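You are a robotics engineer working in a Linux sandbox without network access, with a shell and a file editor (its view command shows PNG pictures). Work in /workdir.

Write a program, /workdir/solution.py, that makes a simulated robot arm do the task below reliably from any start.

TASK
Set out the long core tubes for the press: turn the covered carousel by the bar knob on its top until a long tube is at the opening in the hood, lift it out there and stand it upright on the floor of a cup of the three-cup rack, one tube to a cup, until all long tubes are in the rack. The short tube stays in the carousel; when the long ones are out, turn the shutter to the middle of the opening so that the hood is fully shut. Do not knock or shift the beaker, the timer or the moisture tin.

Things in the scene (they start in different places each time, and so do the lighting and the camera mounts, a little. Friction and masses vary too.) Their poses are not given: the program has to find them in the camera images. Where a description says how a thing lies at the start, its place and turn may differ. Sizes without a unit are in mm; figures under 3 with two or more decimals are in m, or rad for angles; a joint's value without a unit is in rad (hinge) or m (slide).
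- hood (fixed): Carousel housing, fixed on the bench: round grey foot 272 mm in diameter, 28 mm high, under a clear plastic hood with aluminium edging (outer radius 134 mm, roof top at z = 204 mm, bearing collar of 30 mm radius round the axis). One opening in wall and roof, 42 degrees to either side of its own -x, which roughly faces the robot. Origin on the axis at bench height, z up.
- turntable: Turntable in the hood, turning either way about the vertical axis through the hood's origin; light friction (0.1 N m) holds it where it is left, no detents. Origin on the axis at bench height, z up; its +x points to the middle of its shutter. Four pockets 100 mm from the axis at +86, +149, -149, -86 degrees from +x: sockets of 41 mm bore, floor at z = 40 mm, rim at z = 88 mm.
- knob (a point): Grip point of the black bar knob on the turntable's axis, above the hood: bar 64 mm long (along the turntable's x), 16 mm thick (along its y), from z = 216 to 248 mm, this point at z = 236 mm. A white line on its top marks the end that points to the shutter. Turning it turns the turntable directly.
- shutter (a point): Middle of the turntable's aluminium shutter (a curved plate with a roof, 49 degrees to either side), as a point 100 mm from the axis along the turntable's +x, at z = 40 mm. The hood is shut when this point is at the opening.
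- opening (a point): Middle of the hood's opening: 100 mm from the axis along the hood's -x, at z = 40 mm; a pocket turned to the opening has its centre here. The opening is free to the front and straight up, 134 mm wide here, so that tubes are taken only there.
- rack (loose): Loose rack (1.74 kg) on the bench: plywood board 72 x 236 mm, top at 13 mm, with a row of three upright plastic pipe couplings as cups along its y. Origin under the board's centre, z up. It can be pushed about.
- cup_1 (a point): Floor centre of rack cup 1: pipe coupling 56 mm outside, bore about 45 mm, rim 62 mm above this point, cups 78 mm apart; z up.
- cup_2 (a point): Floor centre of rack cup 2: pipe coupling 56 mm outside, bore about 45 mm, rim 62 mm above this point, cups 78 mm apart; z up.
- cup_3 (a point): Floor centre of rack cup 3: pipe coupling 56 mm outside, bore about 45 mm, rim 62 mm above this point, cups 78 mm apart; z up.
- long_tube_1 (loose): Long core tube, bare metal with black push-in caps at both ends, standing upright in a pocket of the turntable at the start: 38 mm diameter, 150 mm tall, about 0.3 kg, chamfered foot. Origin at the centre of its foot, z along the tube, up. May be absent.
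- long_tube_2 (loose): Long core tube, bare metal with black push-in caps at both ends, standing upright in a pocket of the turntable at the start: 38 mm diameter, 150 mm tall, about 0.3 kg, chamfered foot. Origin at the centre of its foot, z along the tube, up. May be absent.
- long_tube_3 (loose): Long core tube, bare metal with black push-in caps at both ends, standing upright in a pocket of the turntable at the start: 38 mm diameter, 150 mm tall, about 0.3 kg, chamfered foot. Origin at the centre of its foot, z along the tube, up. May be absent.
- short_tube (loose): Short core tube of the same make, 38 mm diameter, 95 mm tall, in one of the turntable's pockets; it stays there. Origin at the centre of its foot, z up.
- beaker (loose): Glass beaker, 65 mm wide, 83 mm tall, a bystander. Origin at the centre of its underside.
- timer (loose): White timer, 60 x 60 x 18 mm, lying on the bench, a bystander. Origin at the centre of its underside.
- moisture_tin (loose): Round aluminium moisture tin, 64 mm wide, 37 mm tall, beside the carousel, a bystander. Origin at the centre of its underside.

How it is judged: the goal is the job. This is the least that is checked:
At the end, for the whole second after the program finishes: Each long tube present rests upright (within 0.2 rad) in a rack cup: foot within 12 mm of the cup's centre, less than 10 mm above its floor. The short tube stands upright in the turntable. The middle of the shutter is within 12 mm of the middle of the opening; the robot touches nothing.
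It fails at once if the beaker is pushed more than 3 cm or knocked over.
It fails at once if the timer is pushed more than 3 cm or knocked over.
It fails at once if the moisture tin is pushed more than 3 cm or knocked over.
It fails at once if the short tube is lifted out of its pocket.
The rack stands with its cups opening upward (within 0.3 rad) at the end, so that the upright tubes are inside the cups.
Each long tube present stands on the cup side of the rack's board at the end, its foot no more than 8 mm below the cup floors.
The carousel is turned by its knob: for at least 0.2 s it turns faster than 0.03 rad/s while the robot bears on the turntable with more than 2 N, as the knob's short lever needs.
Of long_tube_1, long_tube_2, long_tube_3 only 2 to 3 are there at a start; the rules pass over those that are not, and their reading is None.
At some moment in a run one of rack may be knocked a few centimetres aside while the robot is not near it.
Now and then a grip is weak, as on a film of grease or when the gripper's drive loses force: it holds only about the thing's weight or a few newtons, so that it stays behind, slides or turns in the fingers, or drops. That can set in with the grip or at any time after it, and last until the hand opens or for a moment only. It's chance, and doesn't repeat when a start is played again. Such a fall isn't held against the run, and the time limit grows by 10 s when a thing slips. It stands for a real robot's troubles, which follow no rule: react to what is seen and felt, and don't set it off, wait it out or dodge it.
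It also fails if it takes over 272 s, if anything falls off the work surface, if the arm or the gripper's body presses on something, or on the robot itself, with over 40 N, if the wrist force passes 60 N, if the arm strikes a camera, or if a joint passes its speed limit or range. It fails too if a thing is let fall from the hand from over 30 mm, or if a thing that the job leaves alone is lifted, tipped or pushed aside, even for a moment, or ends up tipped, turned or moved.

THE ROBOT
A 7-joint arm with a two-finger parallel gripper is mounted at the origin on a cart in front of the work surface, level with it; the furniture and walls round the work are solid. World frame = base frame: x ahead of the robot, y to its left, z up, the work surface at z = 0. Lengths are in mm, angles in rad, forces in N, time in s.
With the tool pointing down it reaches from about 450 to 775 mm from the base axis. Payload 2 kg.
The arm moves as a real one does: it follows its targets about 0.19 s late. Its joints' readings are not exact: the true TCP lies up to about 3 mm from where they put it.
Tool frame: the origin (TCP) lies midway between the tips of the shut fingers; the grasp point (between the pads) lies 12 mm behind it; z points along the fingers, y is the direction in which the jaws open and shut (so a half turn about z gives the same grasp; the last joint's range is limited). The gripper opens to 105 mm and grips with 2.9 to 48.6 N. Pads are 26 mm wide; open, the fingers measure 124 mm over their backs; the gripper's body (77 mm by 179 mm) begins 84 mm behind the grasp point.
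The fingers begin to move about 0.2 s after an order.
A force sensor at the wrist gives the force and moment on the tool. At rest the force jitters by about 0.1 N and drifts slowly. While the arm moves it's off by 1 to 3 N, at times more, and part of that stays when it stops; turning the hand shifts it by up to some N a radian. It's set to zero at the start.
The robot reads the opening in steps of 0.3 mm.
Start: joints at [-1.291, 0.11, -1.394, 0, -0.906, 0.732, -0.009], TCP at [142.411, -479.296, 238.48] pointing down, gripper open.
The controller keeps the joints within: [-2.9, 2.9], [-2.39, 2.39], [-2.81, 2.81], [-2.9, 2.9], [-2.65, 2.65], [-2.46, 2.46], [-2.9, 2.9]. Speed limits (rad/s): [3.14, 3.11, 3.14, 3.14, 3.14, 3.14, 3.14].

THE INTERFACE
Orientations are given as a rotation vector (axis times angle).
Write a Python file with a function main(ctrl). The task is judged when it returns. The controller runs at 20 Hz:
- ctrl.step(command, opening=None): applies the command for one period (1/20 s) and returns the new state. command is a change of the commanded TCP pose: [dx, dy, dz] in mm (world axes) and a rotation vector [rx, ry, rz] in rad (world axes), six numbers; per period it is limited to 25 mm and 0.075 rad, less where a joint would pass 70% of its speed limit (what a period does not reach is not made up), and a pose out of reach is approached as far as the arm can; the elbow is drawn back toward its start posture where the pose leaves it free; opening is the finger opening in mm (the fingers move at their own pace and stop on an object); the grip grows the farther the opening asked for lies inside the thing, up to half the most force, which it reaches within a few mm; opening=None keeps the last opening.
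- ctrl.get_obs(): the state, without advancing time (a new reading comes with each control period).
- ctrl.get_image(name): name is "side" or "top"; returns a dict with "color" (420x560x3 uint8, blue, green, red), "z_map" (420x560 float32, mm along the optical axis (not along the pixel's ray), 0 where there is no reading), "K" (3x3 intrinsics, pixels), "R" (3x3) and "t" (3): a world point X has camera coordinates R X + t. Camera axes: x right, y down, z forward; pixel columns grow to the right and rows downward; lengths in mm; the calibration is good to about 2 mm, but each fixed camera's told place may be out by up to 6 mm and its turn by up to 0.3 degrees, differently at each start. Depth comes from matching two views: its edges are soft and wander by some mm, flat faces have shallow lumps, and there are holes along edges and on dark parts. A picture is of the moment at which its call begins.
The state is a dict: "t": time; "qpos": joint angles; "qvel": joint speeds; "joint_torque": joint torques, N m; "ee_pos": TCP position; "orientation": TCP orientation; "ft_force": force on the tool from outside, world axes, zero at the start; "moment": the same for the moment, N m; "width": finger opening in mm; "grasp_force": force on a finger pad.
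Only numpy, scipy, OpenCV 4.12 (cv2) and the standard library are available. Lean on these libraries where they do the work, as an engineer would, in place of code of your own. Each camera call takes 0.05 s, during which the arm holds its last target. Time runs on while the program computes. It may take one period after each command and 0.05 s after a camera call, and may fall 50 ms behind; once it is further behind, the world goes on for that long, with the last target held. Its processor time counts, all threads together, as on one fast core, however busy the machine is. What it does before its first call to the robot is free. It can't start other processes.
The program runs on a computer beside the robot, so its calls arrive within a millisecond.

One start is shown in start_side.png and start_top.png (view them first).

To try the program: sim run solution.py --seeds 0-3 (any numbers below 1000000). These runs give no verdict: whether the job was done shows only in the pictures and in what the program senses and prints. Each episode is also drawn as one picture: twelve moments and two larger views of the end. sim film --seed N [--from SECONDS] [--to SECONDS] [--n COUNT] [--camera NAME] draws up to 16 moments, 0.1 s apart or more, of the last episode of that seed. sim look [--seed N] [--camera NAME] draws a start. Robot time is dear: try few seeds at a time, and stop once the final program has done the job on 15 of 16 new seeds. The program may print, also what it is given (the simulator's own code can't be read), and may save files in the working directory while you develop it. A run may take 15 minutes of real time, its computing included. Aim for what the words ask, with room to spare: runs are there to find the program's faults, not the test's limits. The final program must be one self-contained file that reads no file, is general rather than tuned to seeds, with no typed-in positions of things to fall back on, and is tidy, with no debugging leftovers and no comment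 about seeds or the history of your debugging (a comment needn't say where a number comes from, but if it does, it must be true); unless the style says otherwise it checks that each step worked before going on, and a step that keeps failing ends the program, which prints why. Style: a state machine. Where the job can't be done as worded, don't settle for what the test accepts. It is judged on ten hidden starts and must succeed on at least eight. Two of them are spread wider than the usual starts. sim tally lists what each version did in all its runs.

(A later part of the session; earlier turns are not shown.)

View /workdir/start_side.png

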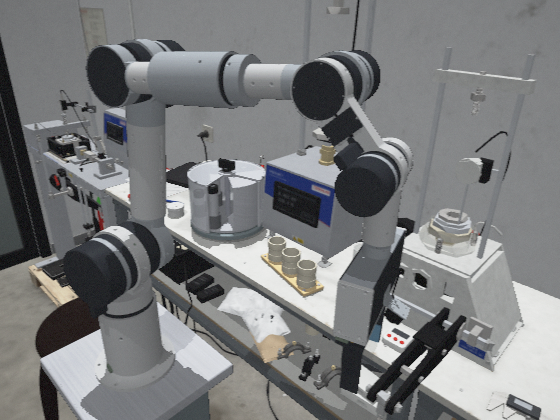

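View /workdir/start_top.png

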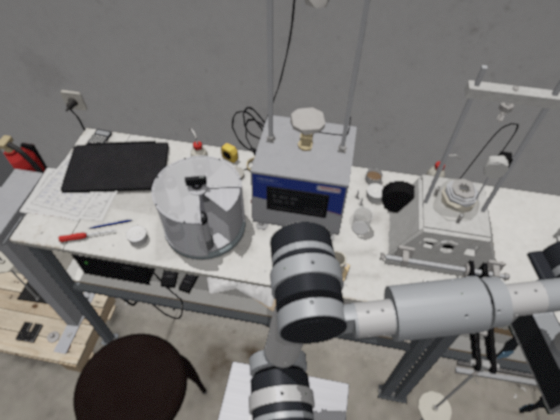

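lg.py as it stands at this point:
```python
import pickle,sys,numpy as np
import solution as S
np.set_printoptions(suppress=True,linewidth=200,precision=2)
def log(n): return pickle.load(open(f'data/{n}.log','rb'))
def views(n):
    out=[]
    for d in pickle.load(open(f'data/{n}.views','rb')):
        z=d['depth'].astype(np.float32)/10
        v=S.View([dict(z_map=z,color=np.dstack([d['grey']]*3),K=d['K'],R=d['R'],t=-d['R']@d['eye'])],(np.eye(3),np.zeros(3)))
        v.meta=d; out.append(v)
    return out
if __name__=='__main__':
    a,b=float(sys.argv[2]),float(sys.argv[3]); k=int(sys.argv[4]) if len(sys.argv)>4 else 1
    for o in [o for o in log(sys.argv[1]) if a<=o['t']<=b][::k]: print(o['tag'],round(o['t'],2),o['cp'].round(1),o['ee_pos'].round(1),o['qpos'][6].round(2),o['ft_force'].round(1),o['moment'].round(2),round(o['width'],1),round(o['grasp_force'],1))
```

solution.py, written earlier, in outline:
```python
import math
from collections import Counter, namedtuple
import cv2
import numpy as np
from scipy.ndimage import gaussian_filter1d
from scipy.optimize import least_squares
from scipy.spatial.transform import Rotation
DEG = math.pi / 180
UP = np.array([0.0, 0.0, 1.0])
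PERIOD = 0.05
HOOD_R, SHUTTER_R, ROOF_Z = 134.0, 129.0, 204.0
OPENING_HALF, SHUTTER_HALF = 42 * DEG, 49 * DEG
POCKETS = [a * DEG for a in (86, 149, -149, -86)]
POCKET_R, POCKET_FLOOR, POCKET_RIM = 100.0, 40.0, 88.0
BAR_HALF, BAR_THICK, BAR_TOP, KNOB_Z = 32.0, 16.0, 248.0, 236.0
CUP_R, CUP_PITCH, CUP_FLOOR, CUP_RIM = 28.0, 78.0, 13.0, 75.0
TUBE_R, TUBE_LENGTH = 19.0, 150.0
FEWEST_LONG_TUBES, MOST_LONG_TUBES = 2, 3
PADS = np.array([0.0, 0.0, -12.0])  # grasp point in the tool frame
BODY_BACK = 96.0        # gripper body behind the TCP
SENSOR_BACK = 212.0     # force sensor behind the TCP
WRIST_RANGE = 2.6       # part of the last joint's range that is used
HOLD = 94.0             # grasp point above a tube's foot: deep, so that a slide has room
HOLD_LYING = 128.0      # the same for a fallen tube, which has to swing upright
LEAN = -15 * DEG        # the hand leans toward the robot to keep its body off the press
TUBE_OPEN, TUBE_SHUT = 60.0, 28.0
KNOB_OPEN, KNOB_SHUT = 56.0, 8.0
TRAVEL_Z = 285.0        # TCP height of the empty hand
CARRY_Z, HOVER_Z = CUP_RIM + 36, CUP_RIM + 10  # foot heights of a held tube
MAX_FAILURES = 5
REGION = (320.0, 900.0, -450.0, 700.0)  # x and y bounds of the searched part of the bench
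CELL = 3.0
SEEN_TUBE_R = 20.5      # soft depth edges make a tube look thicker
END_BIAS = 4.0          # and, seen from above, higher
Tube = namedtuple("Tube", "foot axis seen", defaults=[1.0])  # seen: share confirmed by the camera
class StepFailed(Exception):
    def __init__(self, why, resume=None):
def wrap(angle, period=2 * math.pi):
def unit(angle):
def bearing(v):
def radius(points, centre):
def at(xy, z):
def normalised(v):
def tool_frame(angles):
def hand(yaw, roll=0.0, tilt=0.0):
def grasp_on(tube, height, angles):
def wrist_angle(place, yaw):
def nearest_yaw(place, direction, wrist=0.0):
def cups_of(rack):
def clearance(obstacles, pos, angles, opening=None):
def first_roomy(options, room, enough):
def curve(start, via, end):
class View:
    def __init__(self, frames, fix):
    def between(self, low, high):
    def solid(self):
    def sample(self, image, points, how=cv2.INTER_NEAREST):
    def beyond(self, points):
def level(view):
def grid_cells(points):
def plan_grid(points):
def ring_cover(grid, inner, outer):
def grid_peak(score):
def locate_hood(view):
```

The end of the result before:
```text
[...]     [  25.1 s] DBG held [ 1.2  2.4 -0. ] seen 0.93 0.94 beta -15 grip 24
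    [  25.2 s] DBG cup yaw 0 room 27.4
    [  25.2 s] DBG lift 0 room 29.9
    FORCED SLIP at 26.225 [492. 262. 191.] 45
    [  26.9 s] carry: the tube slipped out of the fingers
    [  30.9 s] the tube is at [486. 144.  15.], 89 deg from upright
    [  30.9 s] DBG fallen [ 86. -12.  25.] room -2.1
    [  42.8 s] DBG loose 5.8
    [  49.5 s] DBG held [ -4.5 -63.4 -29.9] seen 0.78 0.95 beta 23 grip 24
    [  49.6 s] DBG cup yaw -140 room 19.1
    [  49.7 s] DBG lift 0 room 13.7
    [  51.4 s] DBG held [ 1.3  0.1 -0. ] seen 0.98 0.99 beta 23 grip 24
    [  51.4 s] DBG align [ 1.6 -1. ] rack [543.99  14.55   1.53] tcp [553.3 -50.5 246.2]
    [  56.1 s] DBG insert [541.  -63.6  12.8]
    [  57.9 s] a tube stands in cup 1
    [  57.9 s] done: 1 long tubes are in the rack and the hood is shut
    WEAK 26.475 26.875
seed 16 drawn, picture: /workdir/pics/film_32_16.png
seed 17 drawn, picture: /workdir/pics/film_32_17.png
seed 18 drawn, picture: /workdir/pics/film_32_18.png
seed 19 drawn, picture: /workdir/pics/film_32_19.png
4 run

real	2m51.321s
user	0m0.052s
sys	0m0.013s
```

```bash
cd /workdir; python3 lg.py r5b80 16 18.1; sim film --seed 17 --from 16.5 --to 17.98 --n 4 --camera top; cat > t10.py <<'E'
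from lg import *
from solution import *
import cv2
V=views('r5b80'); o=log('r5b80')[-1]; print(o['qpos'],o['ca']/DEG,Rotation.from_rotvec(o['orientation']).as_matrix())
P=np.vstack([v.xyz[v.solid()]+[0,0,0] for v in V[:2]]); 
print(clearance(P[(P[:,2]>100)&(radius(P,[579,368])>153)],o['ee_pos'],o['ca'],60))
# gripper shape in the tool frame, from all side views of an empty or loaded hand
L=[]
for n in('rd003','r70fd','rb7dd','rea1c','r9f1d'):
  for v in views(n)[2:]:
    ob=v.meta['obs']; x=v.xyz.reshape(-1,3); step=cv2.morphologyEx(np.nan_to_num(v.depth),cv2.MORPH_GRADIENT,np.ones((3,3))).ravel(); x=x[np.isfinite(x[:,0])&(step<25)]
    if v.meta['tag'] not in('next_pocket','straighten','release','recover'):continue
    l=Rotation.from_rotvec(ob['orientation']).inv().apply(x-ob['ee_pos']); m=(l[:,2]<-20)&(l[:,2]>-420)&(np.hypot(l[:,0],l[:,1])<140)&(x[:,2]>285); L.append(l[m])
L=np.vstack(L); I=np.zeros((900,1200,3),np.float32)
for k in(0,1): np.add.at(I,((L[:,2]*2+860).astype(int),(L[:,k]*2+300+600*k).astype(int)),60)
for k in(0,1):
  for a,z0,z1 in(((39,90)[k],96,186),(45,186,326)): cv2.rectangle(I,(300+600*k-2*a,860-2*z0),(300+600*k+2*a,860-2*z1),(0,0,255))
cv2.imwrite('pics/T.png',I)
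E
python3 t10.py
```

View /workdir/pics/film_32_17.png

View /workdir/pics/T.png

```text
pick 16.02 [532.9 281.3 269.2] [533.2 281.2 270.2] -0.49 [-0.4 -1.   0. ] [-0.12  0.12  0.04] 60.0 0.0
pick 16.07 [532.9 281.3 266.8] [533.1 281.2 270.2] -0.5 [-0.5 -1.1  0. ] [-0.12  0.11  0.05] 60.0 0.0
pick 16.12 [532.9 281.3 263. ] [533.2 281.2 270. ] -0.5 [-0.5 -0.8  0.4] [-0.12  0.11  0.04] 60.0 0.0
pick 16.17 [532.9 281.3 258. ] [533.2 281.2 269.1] -0.5 [-0.7 -1.3  0.7] [-0.12  0.1   0.03] 60.0 0.0
pick 16.22 [532.9 281.3 252.1] [533.  281.1 267.2] -0.5 [ 0.1 -1.   0.5] [-0.13  0.11  0.03] 60.0 0.0
pick 16.27 [532.9 281.3 245.6] [532.6 280.9 264.1] -0.5 [-0.3 -0.6 -0.7] [-0.12  0.1   0.04] 60.0 0.0
pick 16.32 [532.9 281.3 238.9] [531.9 280.6 260. ] -0.5 [-0.4 -0.6 -0.8] [-0.14  0.11  0.01] 60.0 0.0
pick 16.37 [532.9 281.3 232.3] [531.3 280.4 255.2] -0.5 [-0.7 -1.6  0.2] [-0.14  0.15  0.03] 60.0 0.0
pick 16.42 [532.9 281.3 226.4] [531.6 280.5 250.4] -0.5 [ 0.1 -0.7  0.5] [-0.12  0.12  0.02] 60.0 0.0
pick 16.47 [532.9 281.3 221.4] [531.9 280.6 245.4] -0.51 [ 0.7 -1.  -0.5] [-0.13  0.13  0.03] 60.0 0.0
pick 16.52 [532.9 281.3 217.6] [532.2 280.7 240. ] -0.51 [-0.1 -1.4 -0.6] [-0.14  0.11  0.03] 60.0 0.0
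pick 16.57 [532.9 281.3 215.2] [532.3 280.8 234.2] -0.51 [-0.5  0.5 -0.7] [-0.15  0.11  0.04] 60.0 0.0
pick 16.62 [532.9 281.3 214.4] [532.2 280.7 228.5] -0.51 [-0. -1. -1.] [-0.14  0.13  0.02] 60.0 0.0
pick 16.67 [532.9 281.3 214.3] [532.1 280.7 223.8] -0.51 [-0.7 -0.6  0.4] [-0.13  0.14  0.03] 60.0 0.0
pick 16.72 [532.9 281.3 213.8] [532.1 280.7 220.3] -0.51 [-0.4 -0.6 -0.2] [-0.14  0.13  0.03] 60.0 0.0
pick 16.77 [532.9 281.3 213. ] [532.2 280.7 218. ] -0.51 [-0.5 -0.9  0. ] [-0.14  0.13  0.02] 60.0 0.0
pick 16.82 [532.9 281.3 212. ] [532.5 280.8 216.7] -0.51 [-0.4 -0.6  0.1] [-0.13  0.11  0.04] 60.0 0.0
pick 16.87 [532.9 281.3 210.7] [532.8 280.9 215.7] -0.51 [ 0.  -0.4 -0.3] [-0.13  0.12  0.04] 60.0 0.0
pick 16.92 [532.9 281.3 209. ] [533.  281.  214.8] -0.51 [ 0.2 -0.7  0.3] [-0.13  0.12  0.02] 60.0 0.0
pick 16.97 [532.9 281.3 207.2] [533.1 281.1 213.8] -0.51 [-0.2 -0.5  0.4] [-0.14  0.12  0.03] 60.0 0.0
pick 17.02 [532.9 281.3 205.1] [533.2 281.1 212.4] -0.51 [-0.5 -1.2  0.5] [-0.13  0.11  0.03] 60.0 0.0
pick 17.07 [532.9 281.3 202.7] [533.2 281.1 210.8] -0.52 [-1.2 -0.5  0. ] [-0.13  0.12  0.04] 60.0 0.0
pick 17.12 [532.9 281.3 200.1] [533.1 281.1 209. ] -0.52 [-0.  -0.5 -0.2] [-0.15  0.11  0.03] 60.0 0.0
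pick 17.17 [532.9 281.3 197.4] [533.1 281.1 206.9] -0.52 [-0.2 -0.4  0.1] [-0.14  0.11  0.03] 60.0 0.0
pick 17.22 [532.9 281.3 194.4] [533.1 281.1 204.6] -0.52 [-0.7 -0.2 -0.9] [-0.13  0.11  0.04] 60.0 0.0
pick 17.27 [532.9 281.3 191.3] [533.1 281.1 202.2] -0.52 [ 0.3 -0.8 -0.1] [-0.13  0.11  0.03] 60.0 0.0
pick 17.32 [532.9 281.3 188.1] [533.1 281.1 199.5] -0.52 [-0.4 -1.4 -0.4] [-0.14  0.1   0.04] 60.0 0.0
pick 17.37 [532.9 281.3 184.8] [533.  281.1 196.7] -0.52 [ 0.4 -0.9 -0.2] [-0.13  0.11  0.03] 60.0 0.0
pick 17.42 [532.9 281.3 181.4] [533.  281.1 193.7] -0.52 [-0.2 -0.7 -0.2] [-0.14  0.11  0.04] 60.0 0.0
pick 17.47 [532.9 281.3 177.9] [533.  281.1 190.6] -0.52 [ 0.2 -1.1  0.3] [-0.12  0.11  0.04] 60.0 0.0
pick 17.52 [532.9 281.3 174.4] [533.  281.  187.4] -0.52 [ 0.1  0.3 -0.1] [-0.14  0.12  0.03] 60.0 0.0
pick 17.57 [532.9 281.3 170.9] [533. 281. 184.] -0.52 [-0.8 -0.3  0.4] [-0.13  0.11  0.04] 60.0 0.0
pick 17.62 [532.9 281.3 167.5] [533.  281.  180.7] -0.52 [-1.2 -1.4 -0.1] [-0.13  0.1   0.03] 60.0 0.0
pick 17.67 [532.9 281.3 164.1] [533.  281.  177.2] -0.52 [-0.6 -0.7 -0.1] [-0.14  0.12  0.04] 60.0 0.0
pick 17.72 [532.9 281.3 160.7] [533.  281.  173.8] -0.53 [-1.1 -0.1  0.5] [-0.14  0.11  0.03] 60.0 0.0
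pick 17.77 [532.9 281.3 157.5] [533.  281.  170.4] -0.53 [-0.  -0.   0.8] [-0.13  0.12  0.03] 60.0 0.0
pick 17.82 [532.9 281.3 154.4] [532.9 281.  167. ] -0.53 [ 0.9 -1.2  0.1] [-0.12  0.11  0.03] 60.0 0.0
pick 17.87 [532.9 281.3 151.5] [532.9 281.  163.6] -0.53 [-0.4 -1.1  0.5] [-0.13  0.11  0.04] 60.0 0.0
pick 17.92 [532.9 281.3 148.7] [533.5 281.2 162. ] -0.53 [-22.4  -5.   35.8] [-1.74 -0.93 -1.08] 60.0 0.0
pick 17.97 [533.5 281.2 162. ] [533.9 281.3 161.8] -0.53 [-26.4  -5.5  38.9] [-1.86 -0.78 -1.27] 60.0 0.0
wait 17.97 [533.5 281.2 162. ] [533.9 281.3 161.8] -0.53 [-26.4  -5.5  38.9] [-1.86 -0.78 -1.27] 60.0 0.0
picture: /workdir/pics/part_3_17.png
[ 0.39  0.2  -1.52  0.13 -0.71  0.48 -0.53] [231.   0. -15.] [[-0.61 -0.78  0.17]
 [-0.75  0.63  0.2 ]
 [-0.26 -0.   -0.97]]
12.24975923768963
[ WARN:0@2.708] global loadsave.cpp:1063 imwrite_ Unsupported depth image for selected encoder is fallbacked to CV_8U.
```

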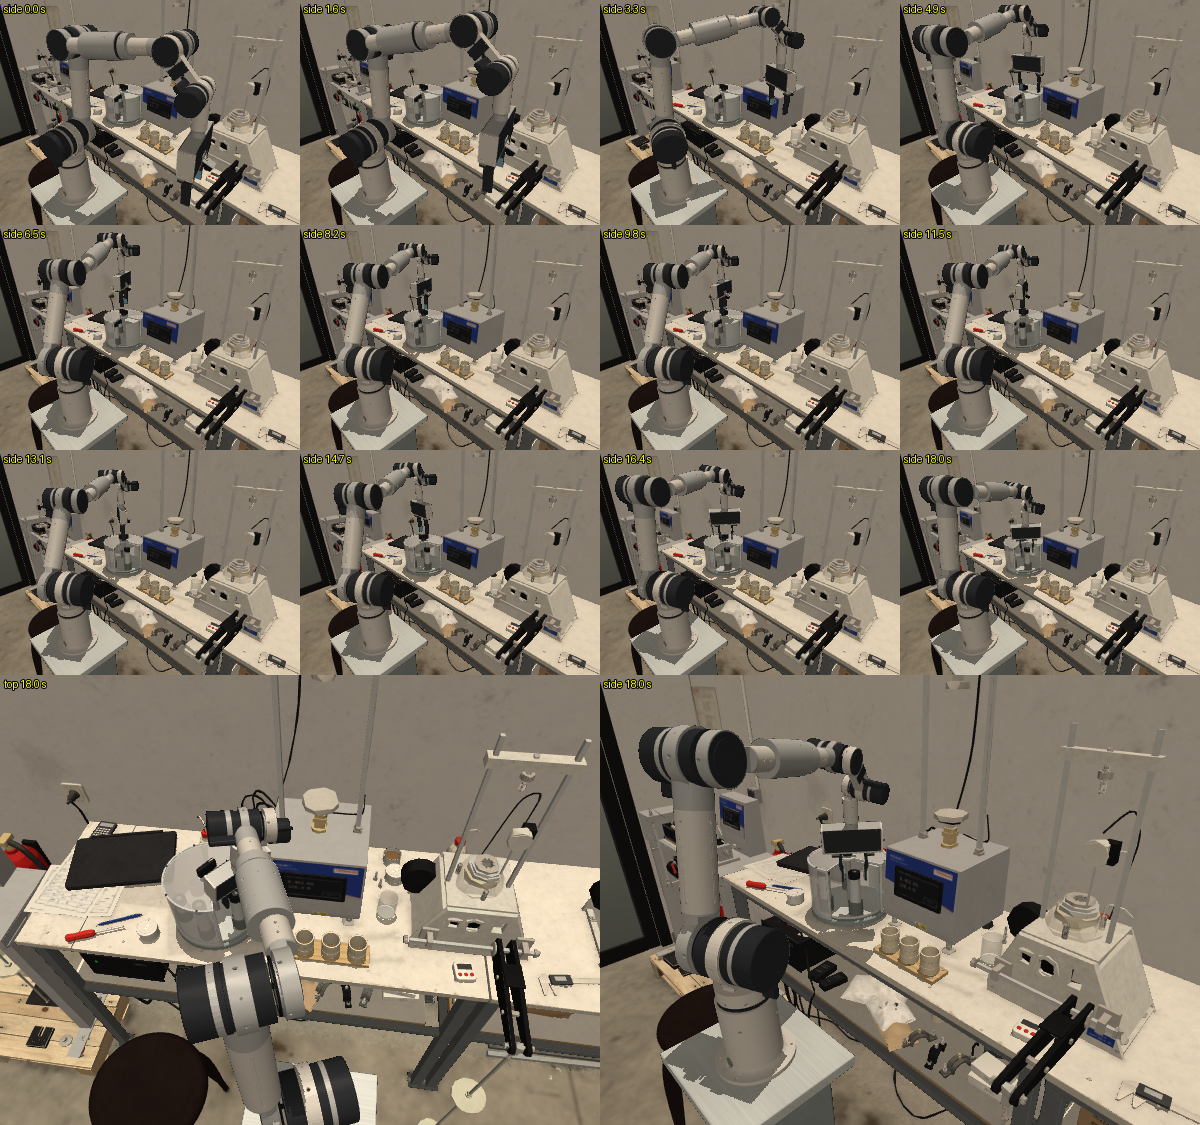

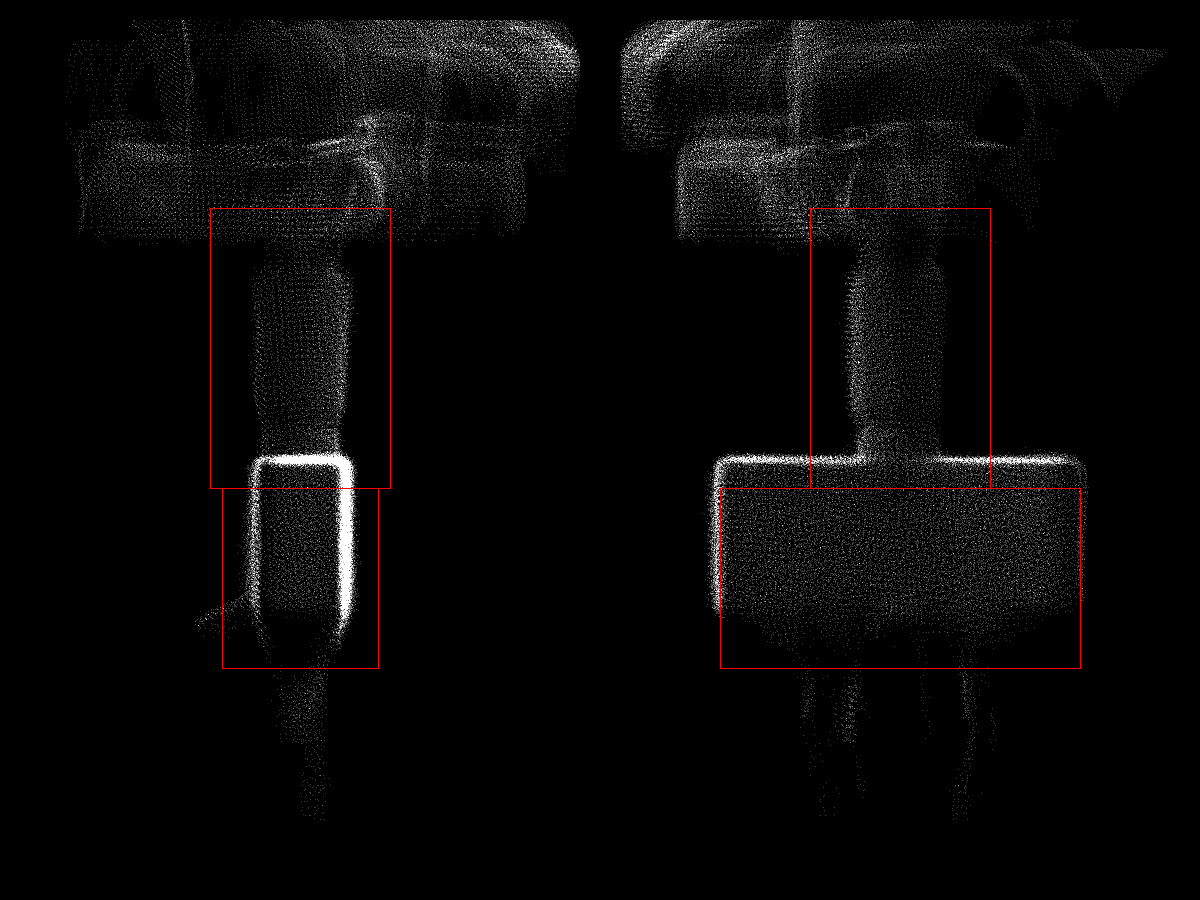

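```bash
cd /workdir; cat >> t10.py <<'E'
m=(L[:,0]<-33)&(L[:,2]>-210); print(len(L[m]),np.percentile(L[m],[1,10,50,90,99],axis=0))
ims=[]
for v in views('r70fd')+views('rd003'):
    if v.meta['tag'] in('align','lift_out'):
        tcp=v.meta['obs']['ee_pos']
        g=np.mgrid[110:-150:-.7,-60:60:.7]; side=normalised(np.cross(UP,v.eye-tcp)); X=tcp+g[0][...,None]*UP+g[1][...,None]*side
        b=v.beyond(X); I=cv2.applyColorMap((np.clip((np.nan_to_num(b)+40)/80,0,1)*255).astype(np.uint8),cv2.COLORMAP_TURBO); I[np.isnan(b)]=0
        ims.append(np.vstack([np.dstack([v.sample(v.grey,X,cv2.INTER_CUBIC).clip(0,255).astype(np.uint8)]*3),I]))
cv2.imwrite('pics/T.png',np.hstack(ims))
E
python3 t10.py 2>&1 | tail -6; python3 lg.py r70fd 22.5 26.5 2
```

View /workdir/pics/T.png

```text
12.24975923768963
168 [[ -52.12  -16.9  -129.06]
 [ -49.93  -13.01 -126.75]
 [ -41.87   -4.17 -122.45]
 [ -34.5     8.13 -116.1 ]
 [ -33.21   10.83 -111.69]]
lift_out 22.52 [506.9 325.8 182.5] [507.  326.2 170.2] -0.45 [ 0.9 -0.2 -2.1] [-0.29  0.23 -0.03] 37.5 24.3
lift_out 22.62 [506.9 325.8 184.4] [507.3 325.9 177.8] -0.45 [ 1.3 -1.  -3.2] [-0.29  0.23 -0.05] 37.5 24.3
lift_out 22.72 [506.9 325.8 184.4] [507.4 325.6 182.2] -0.45 [ 1.2 -0.7 -3.1] [-0.3   0.23 -0.04] 37.5 24.3
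lift_out 22.82 [506.9 325.8 184.4] [507.2 325.4 183.9] -0.45 [ 0.8 -0.8 -3.3] [-0.3   0.24 -0.04] 37.5 24.3
lift_out 22.92 [506.9 325.8 184.4] [507.  325.1 184.3] -0.45 [ 1.1 -0.7 -3.4] [-0.31  0.23 -0.04] 37.5 24.3
carry 23.27 [506.8 325.6 184.4] [506.9 325.4 184.9] -0.45 [ 1.  -1.1 -3.6] [-0.3   0.23 -0.03] 37.5 24.3
carry 23.37 [505.9 324.  184.6] [506.8 325.6 185.1] -0.45 [ 0.7 -1.2 -3.5] [-0.3   0.24 -0.02] 37.5 24.3
carry 23.47 [504.4 320.7 184.8] [506.8 325.4 186.2] -0.44 [ 0.6 -1.7 -3.4] [-0.31  0.25 -0.03] 37.5 24.3
carry 23.57 [502.1 315.6 185.2] [506.6 324.1 188.6] -0.44 [ 1.9 -0.5 -2.3] [-0.26  0.16 -0.04] 37.5 24.3
carry 23.67 [499.4 308.6 185.8] [503.7 321.2 188.2] -0.42 [ 1.  -0.3 -2.1] [-0.28  0.23 -0.03] 37.5 24.3
carry 23.77 [496.4 299.3 186.4] [500.  316.4 187.3] -0.4 [ 1.4 -2.6 -2.5] [-0.25  0.26 -0.02] 37.5 24.3
carry 23.87 [493.5 287.7 187. ] [497.4 308.2 187.2] -0.38 [ 1.3 -1.8 -3.7] [-0.25  0.25 -0.03] 37.5 24.3
carry 23.97 [490.7 273.5 187.7] [495.2 297.5 187.7] -0.35 [ 1.2 -1.5 -5.6] [-0.26  0.27 -0.03] 37.5 24.3
carry 24.07 [488.4 256.6 188.5] [492.8 284.7 188.2] -0.32 [ 1.1 -2.1 -2.3] [-0.23  0.27 -0.03] 37.5 24.3
carry 24.17 [486.7 236.9 189.2] [490.4 269.5 188.9] -0.29 [ 2.4 -1.8 -1.6] [-0.21  0.28 -0.01] 37.5 24.3
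carry 24.27 [485.9 214.4 189.9] [488.5 251.9 189.6] -0.26 [ 0.2 -0.3 -2.4] [-0.2   0.31 -0.02] 37.5 24.3
carry 24.37 [486.1 189.3 190.6] [487.3 231.7 190.3] -0.24 [ 0.2  0.3 -4. ] [-0.19  0.33 -0.02] 37.5 24.3
carry 24.47 [487.4 161.8 191.2] [486.8 208.9 191. ] -0.22 [ 0.6 -2.3 -3.5] [-0.17  0.33 -0.01] 37.5 24.3
carry 24.57 [489.7 132.4 191.7] [487.3 183.6 191.7] -0.21 [-0.4 -0.6 -4.4] [-0.15  0.34 -0.01] 37.5 24.3
carry 24.67 [493.  101.5 192.1] [488.8 156.2 192.3] -0.2 [-0.1 -0.  -2. ] [-0.13  0.36 -0.01] 37.5 24.3
carry 24.77 [497.2  69.7 192.5] [491.3 126.8 192.9] -0.2 [ 0.2  0.  -2.1] [-0.13  0.36 -0.02] 37.5 24.3
carry 24.87 [502.   37.8 192.8] [494.8  95.5 193.3] -0.2 [ 1.5  1.9 -4.1] [-0.11  0.36  0.  ] 37.5 24.3
carry 24.97 [507.4   6.6 193. ] [499.2  63.1 193.6] -0.22 [ 2.6 -1.  -2.4] [-0.1   0.26 -0.02] 37.5 24.3
carry 25.07 [512.9 -23.2 193.2] [502.3  30.2 193.4] -0.23 [ 3.8 -1.4 -1.9] [-0.1   0.34 -0.01] 37.5 24.3
carry 25.17 [518.3 -50.6 193.3] [505.3  -0.3 192.6] -0.25 [ 3.8 -2.  -2.7] [-0.08  0.36 -0.02] 37.5 24.3
carry 25.27 [523.4 -74.9 193.4] [509.4 -29.  192.5] -0.26 [ 0.7 -1.8 -2.3] [-0.08  0.37 -0.02] 37.5 24.3
carry 25.37 [527.8 -95.3 193.4] [514.6 -55.6 192.7] -0.28 [-0.2 -0.4 -3.9] [-0.09  0.35 -0.02] 37.5 24.3
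carry 25.47 [ 531.3 -111.2  193.4] [519.  -78.9 192.8] -0.29 [ 0.2 -1.3 -3.1] [-0.07  0.35 -0.01] 37.5 24.3
carry 25.57 [ 533.8 -122.1  193.4] [522.9 -98.5 192.7] -0.3 [ 0.8 -1.1 -4.2] [-0.08  0.36 -0.02] 37.5 24.3
carry 25.67 [ 535.1 -127.7  193.4] [ 526.5 -112.9  193. ] -0.31 [ 1.4 -0.3 -2.6] [-0.07  0.38 -0.03] 37.5 24.3
carry 25.77 [ 535.3 -128.4  193.4] [ 530.7 -122.1  193.6] -0.31 [ 1.1 -0.5 -2.3] [-0.07  0.35 -0.05] 37.5 24.3
carry 25.87 [ 535.3 -128.4  193.4] [ 533.  -126.4  193.7] -0.32 [ 0.5 -1.4 -2.7] [-0.04  0.35 -0.02] 37.5 24.3
carry 25.97 [ 535.3 -128.4  193.4] [ 534.  -127.7  193.7] -0.32 [ 0.3 -1.5 -3.9] [-0.02  0.37 -0.02] 37.5 24.3
carry 26.07 [ 535.3 -128.4  193.4] [ 534.6 -128.   193.9] -0.32 [ 0.3 -1.  -3.3] [ 0.01  0.37 -0.01] 37.5 24.3
align 26.37 [ 534.6 -127.9  195.9] [ 535.2 -128.5  194. ] -0.32 [ 0.4 -1.2 -3.1] [-0.01  0.37 -0.02] 37.5 24.3
align 26.47 [ 533.2 -126.9  200.9] [ 535.1 -128.4  194.5] -0.32 [ 0.5 -1.1 -3.6] [-0.01  0.38 -0.01] 37.5 24.3
```

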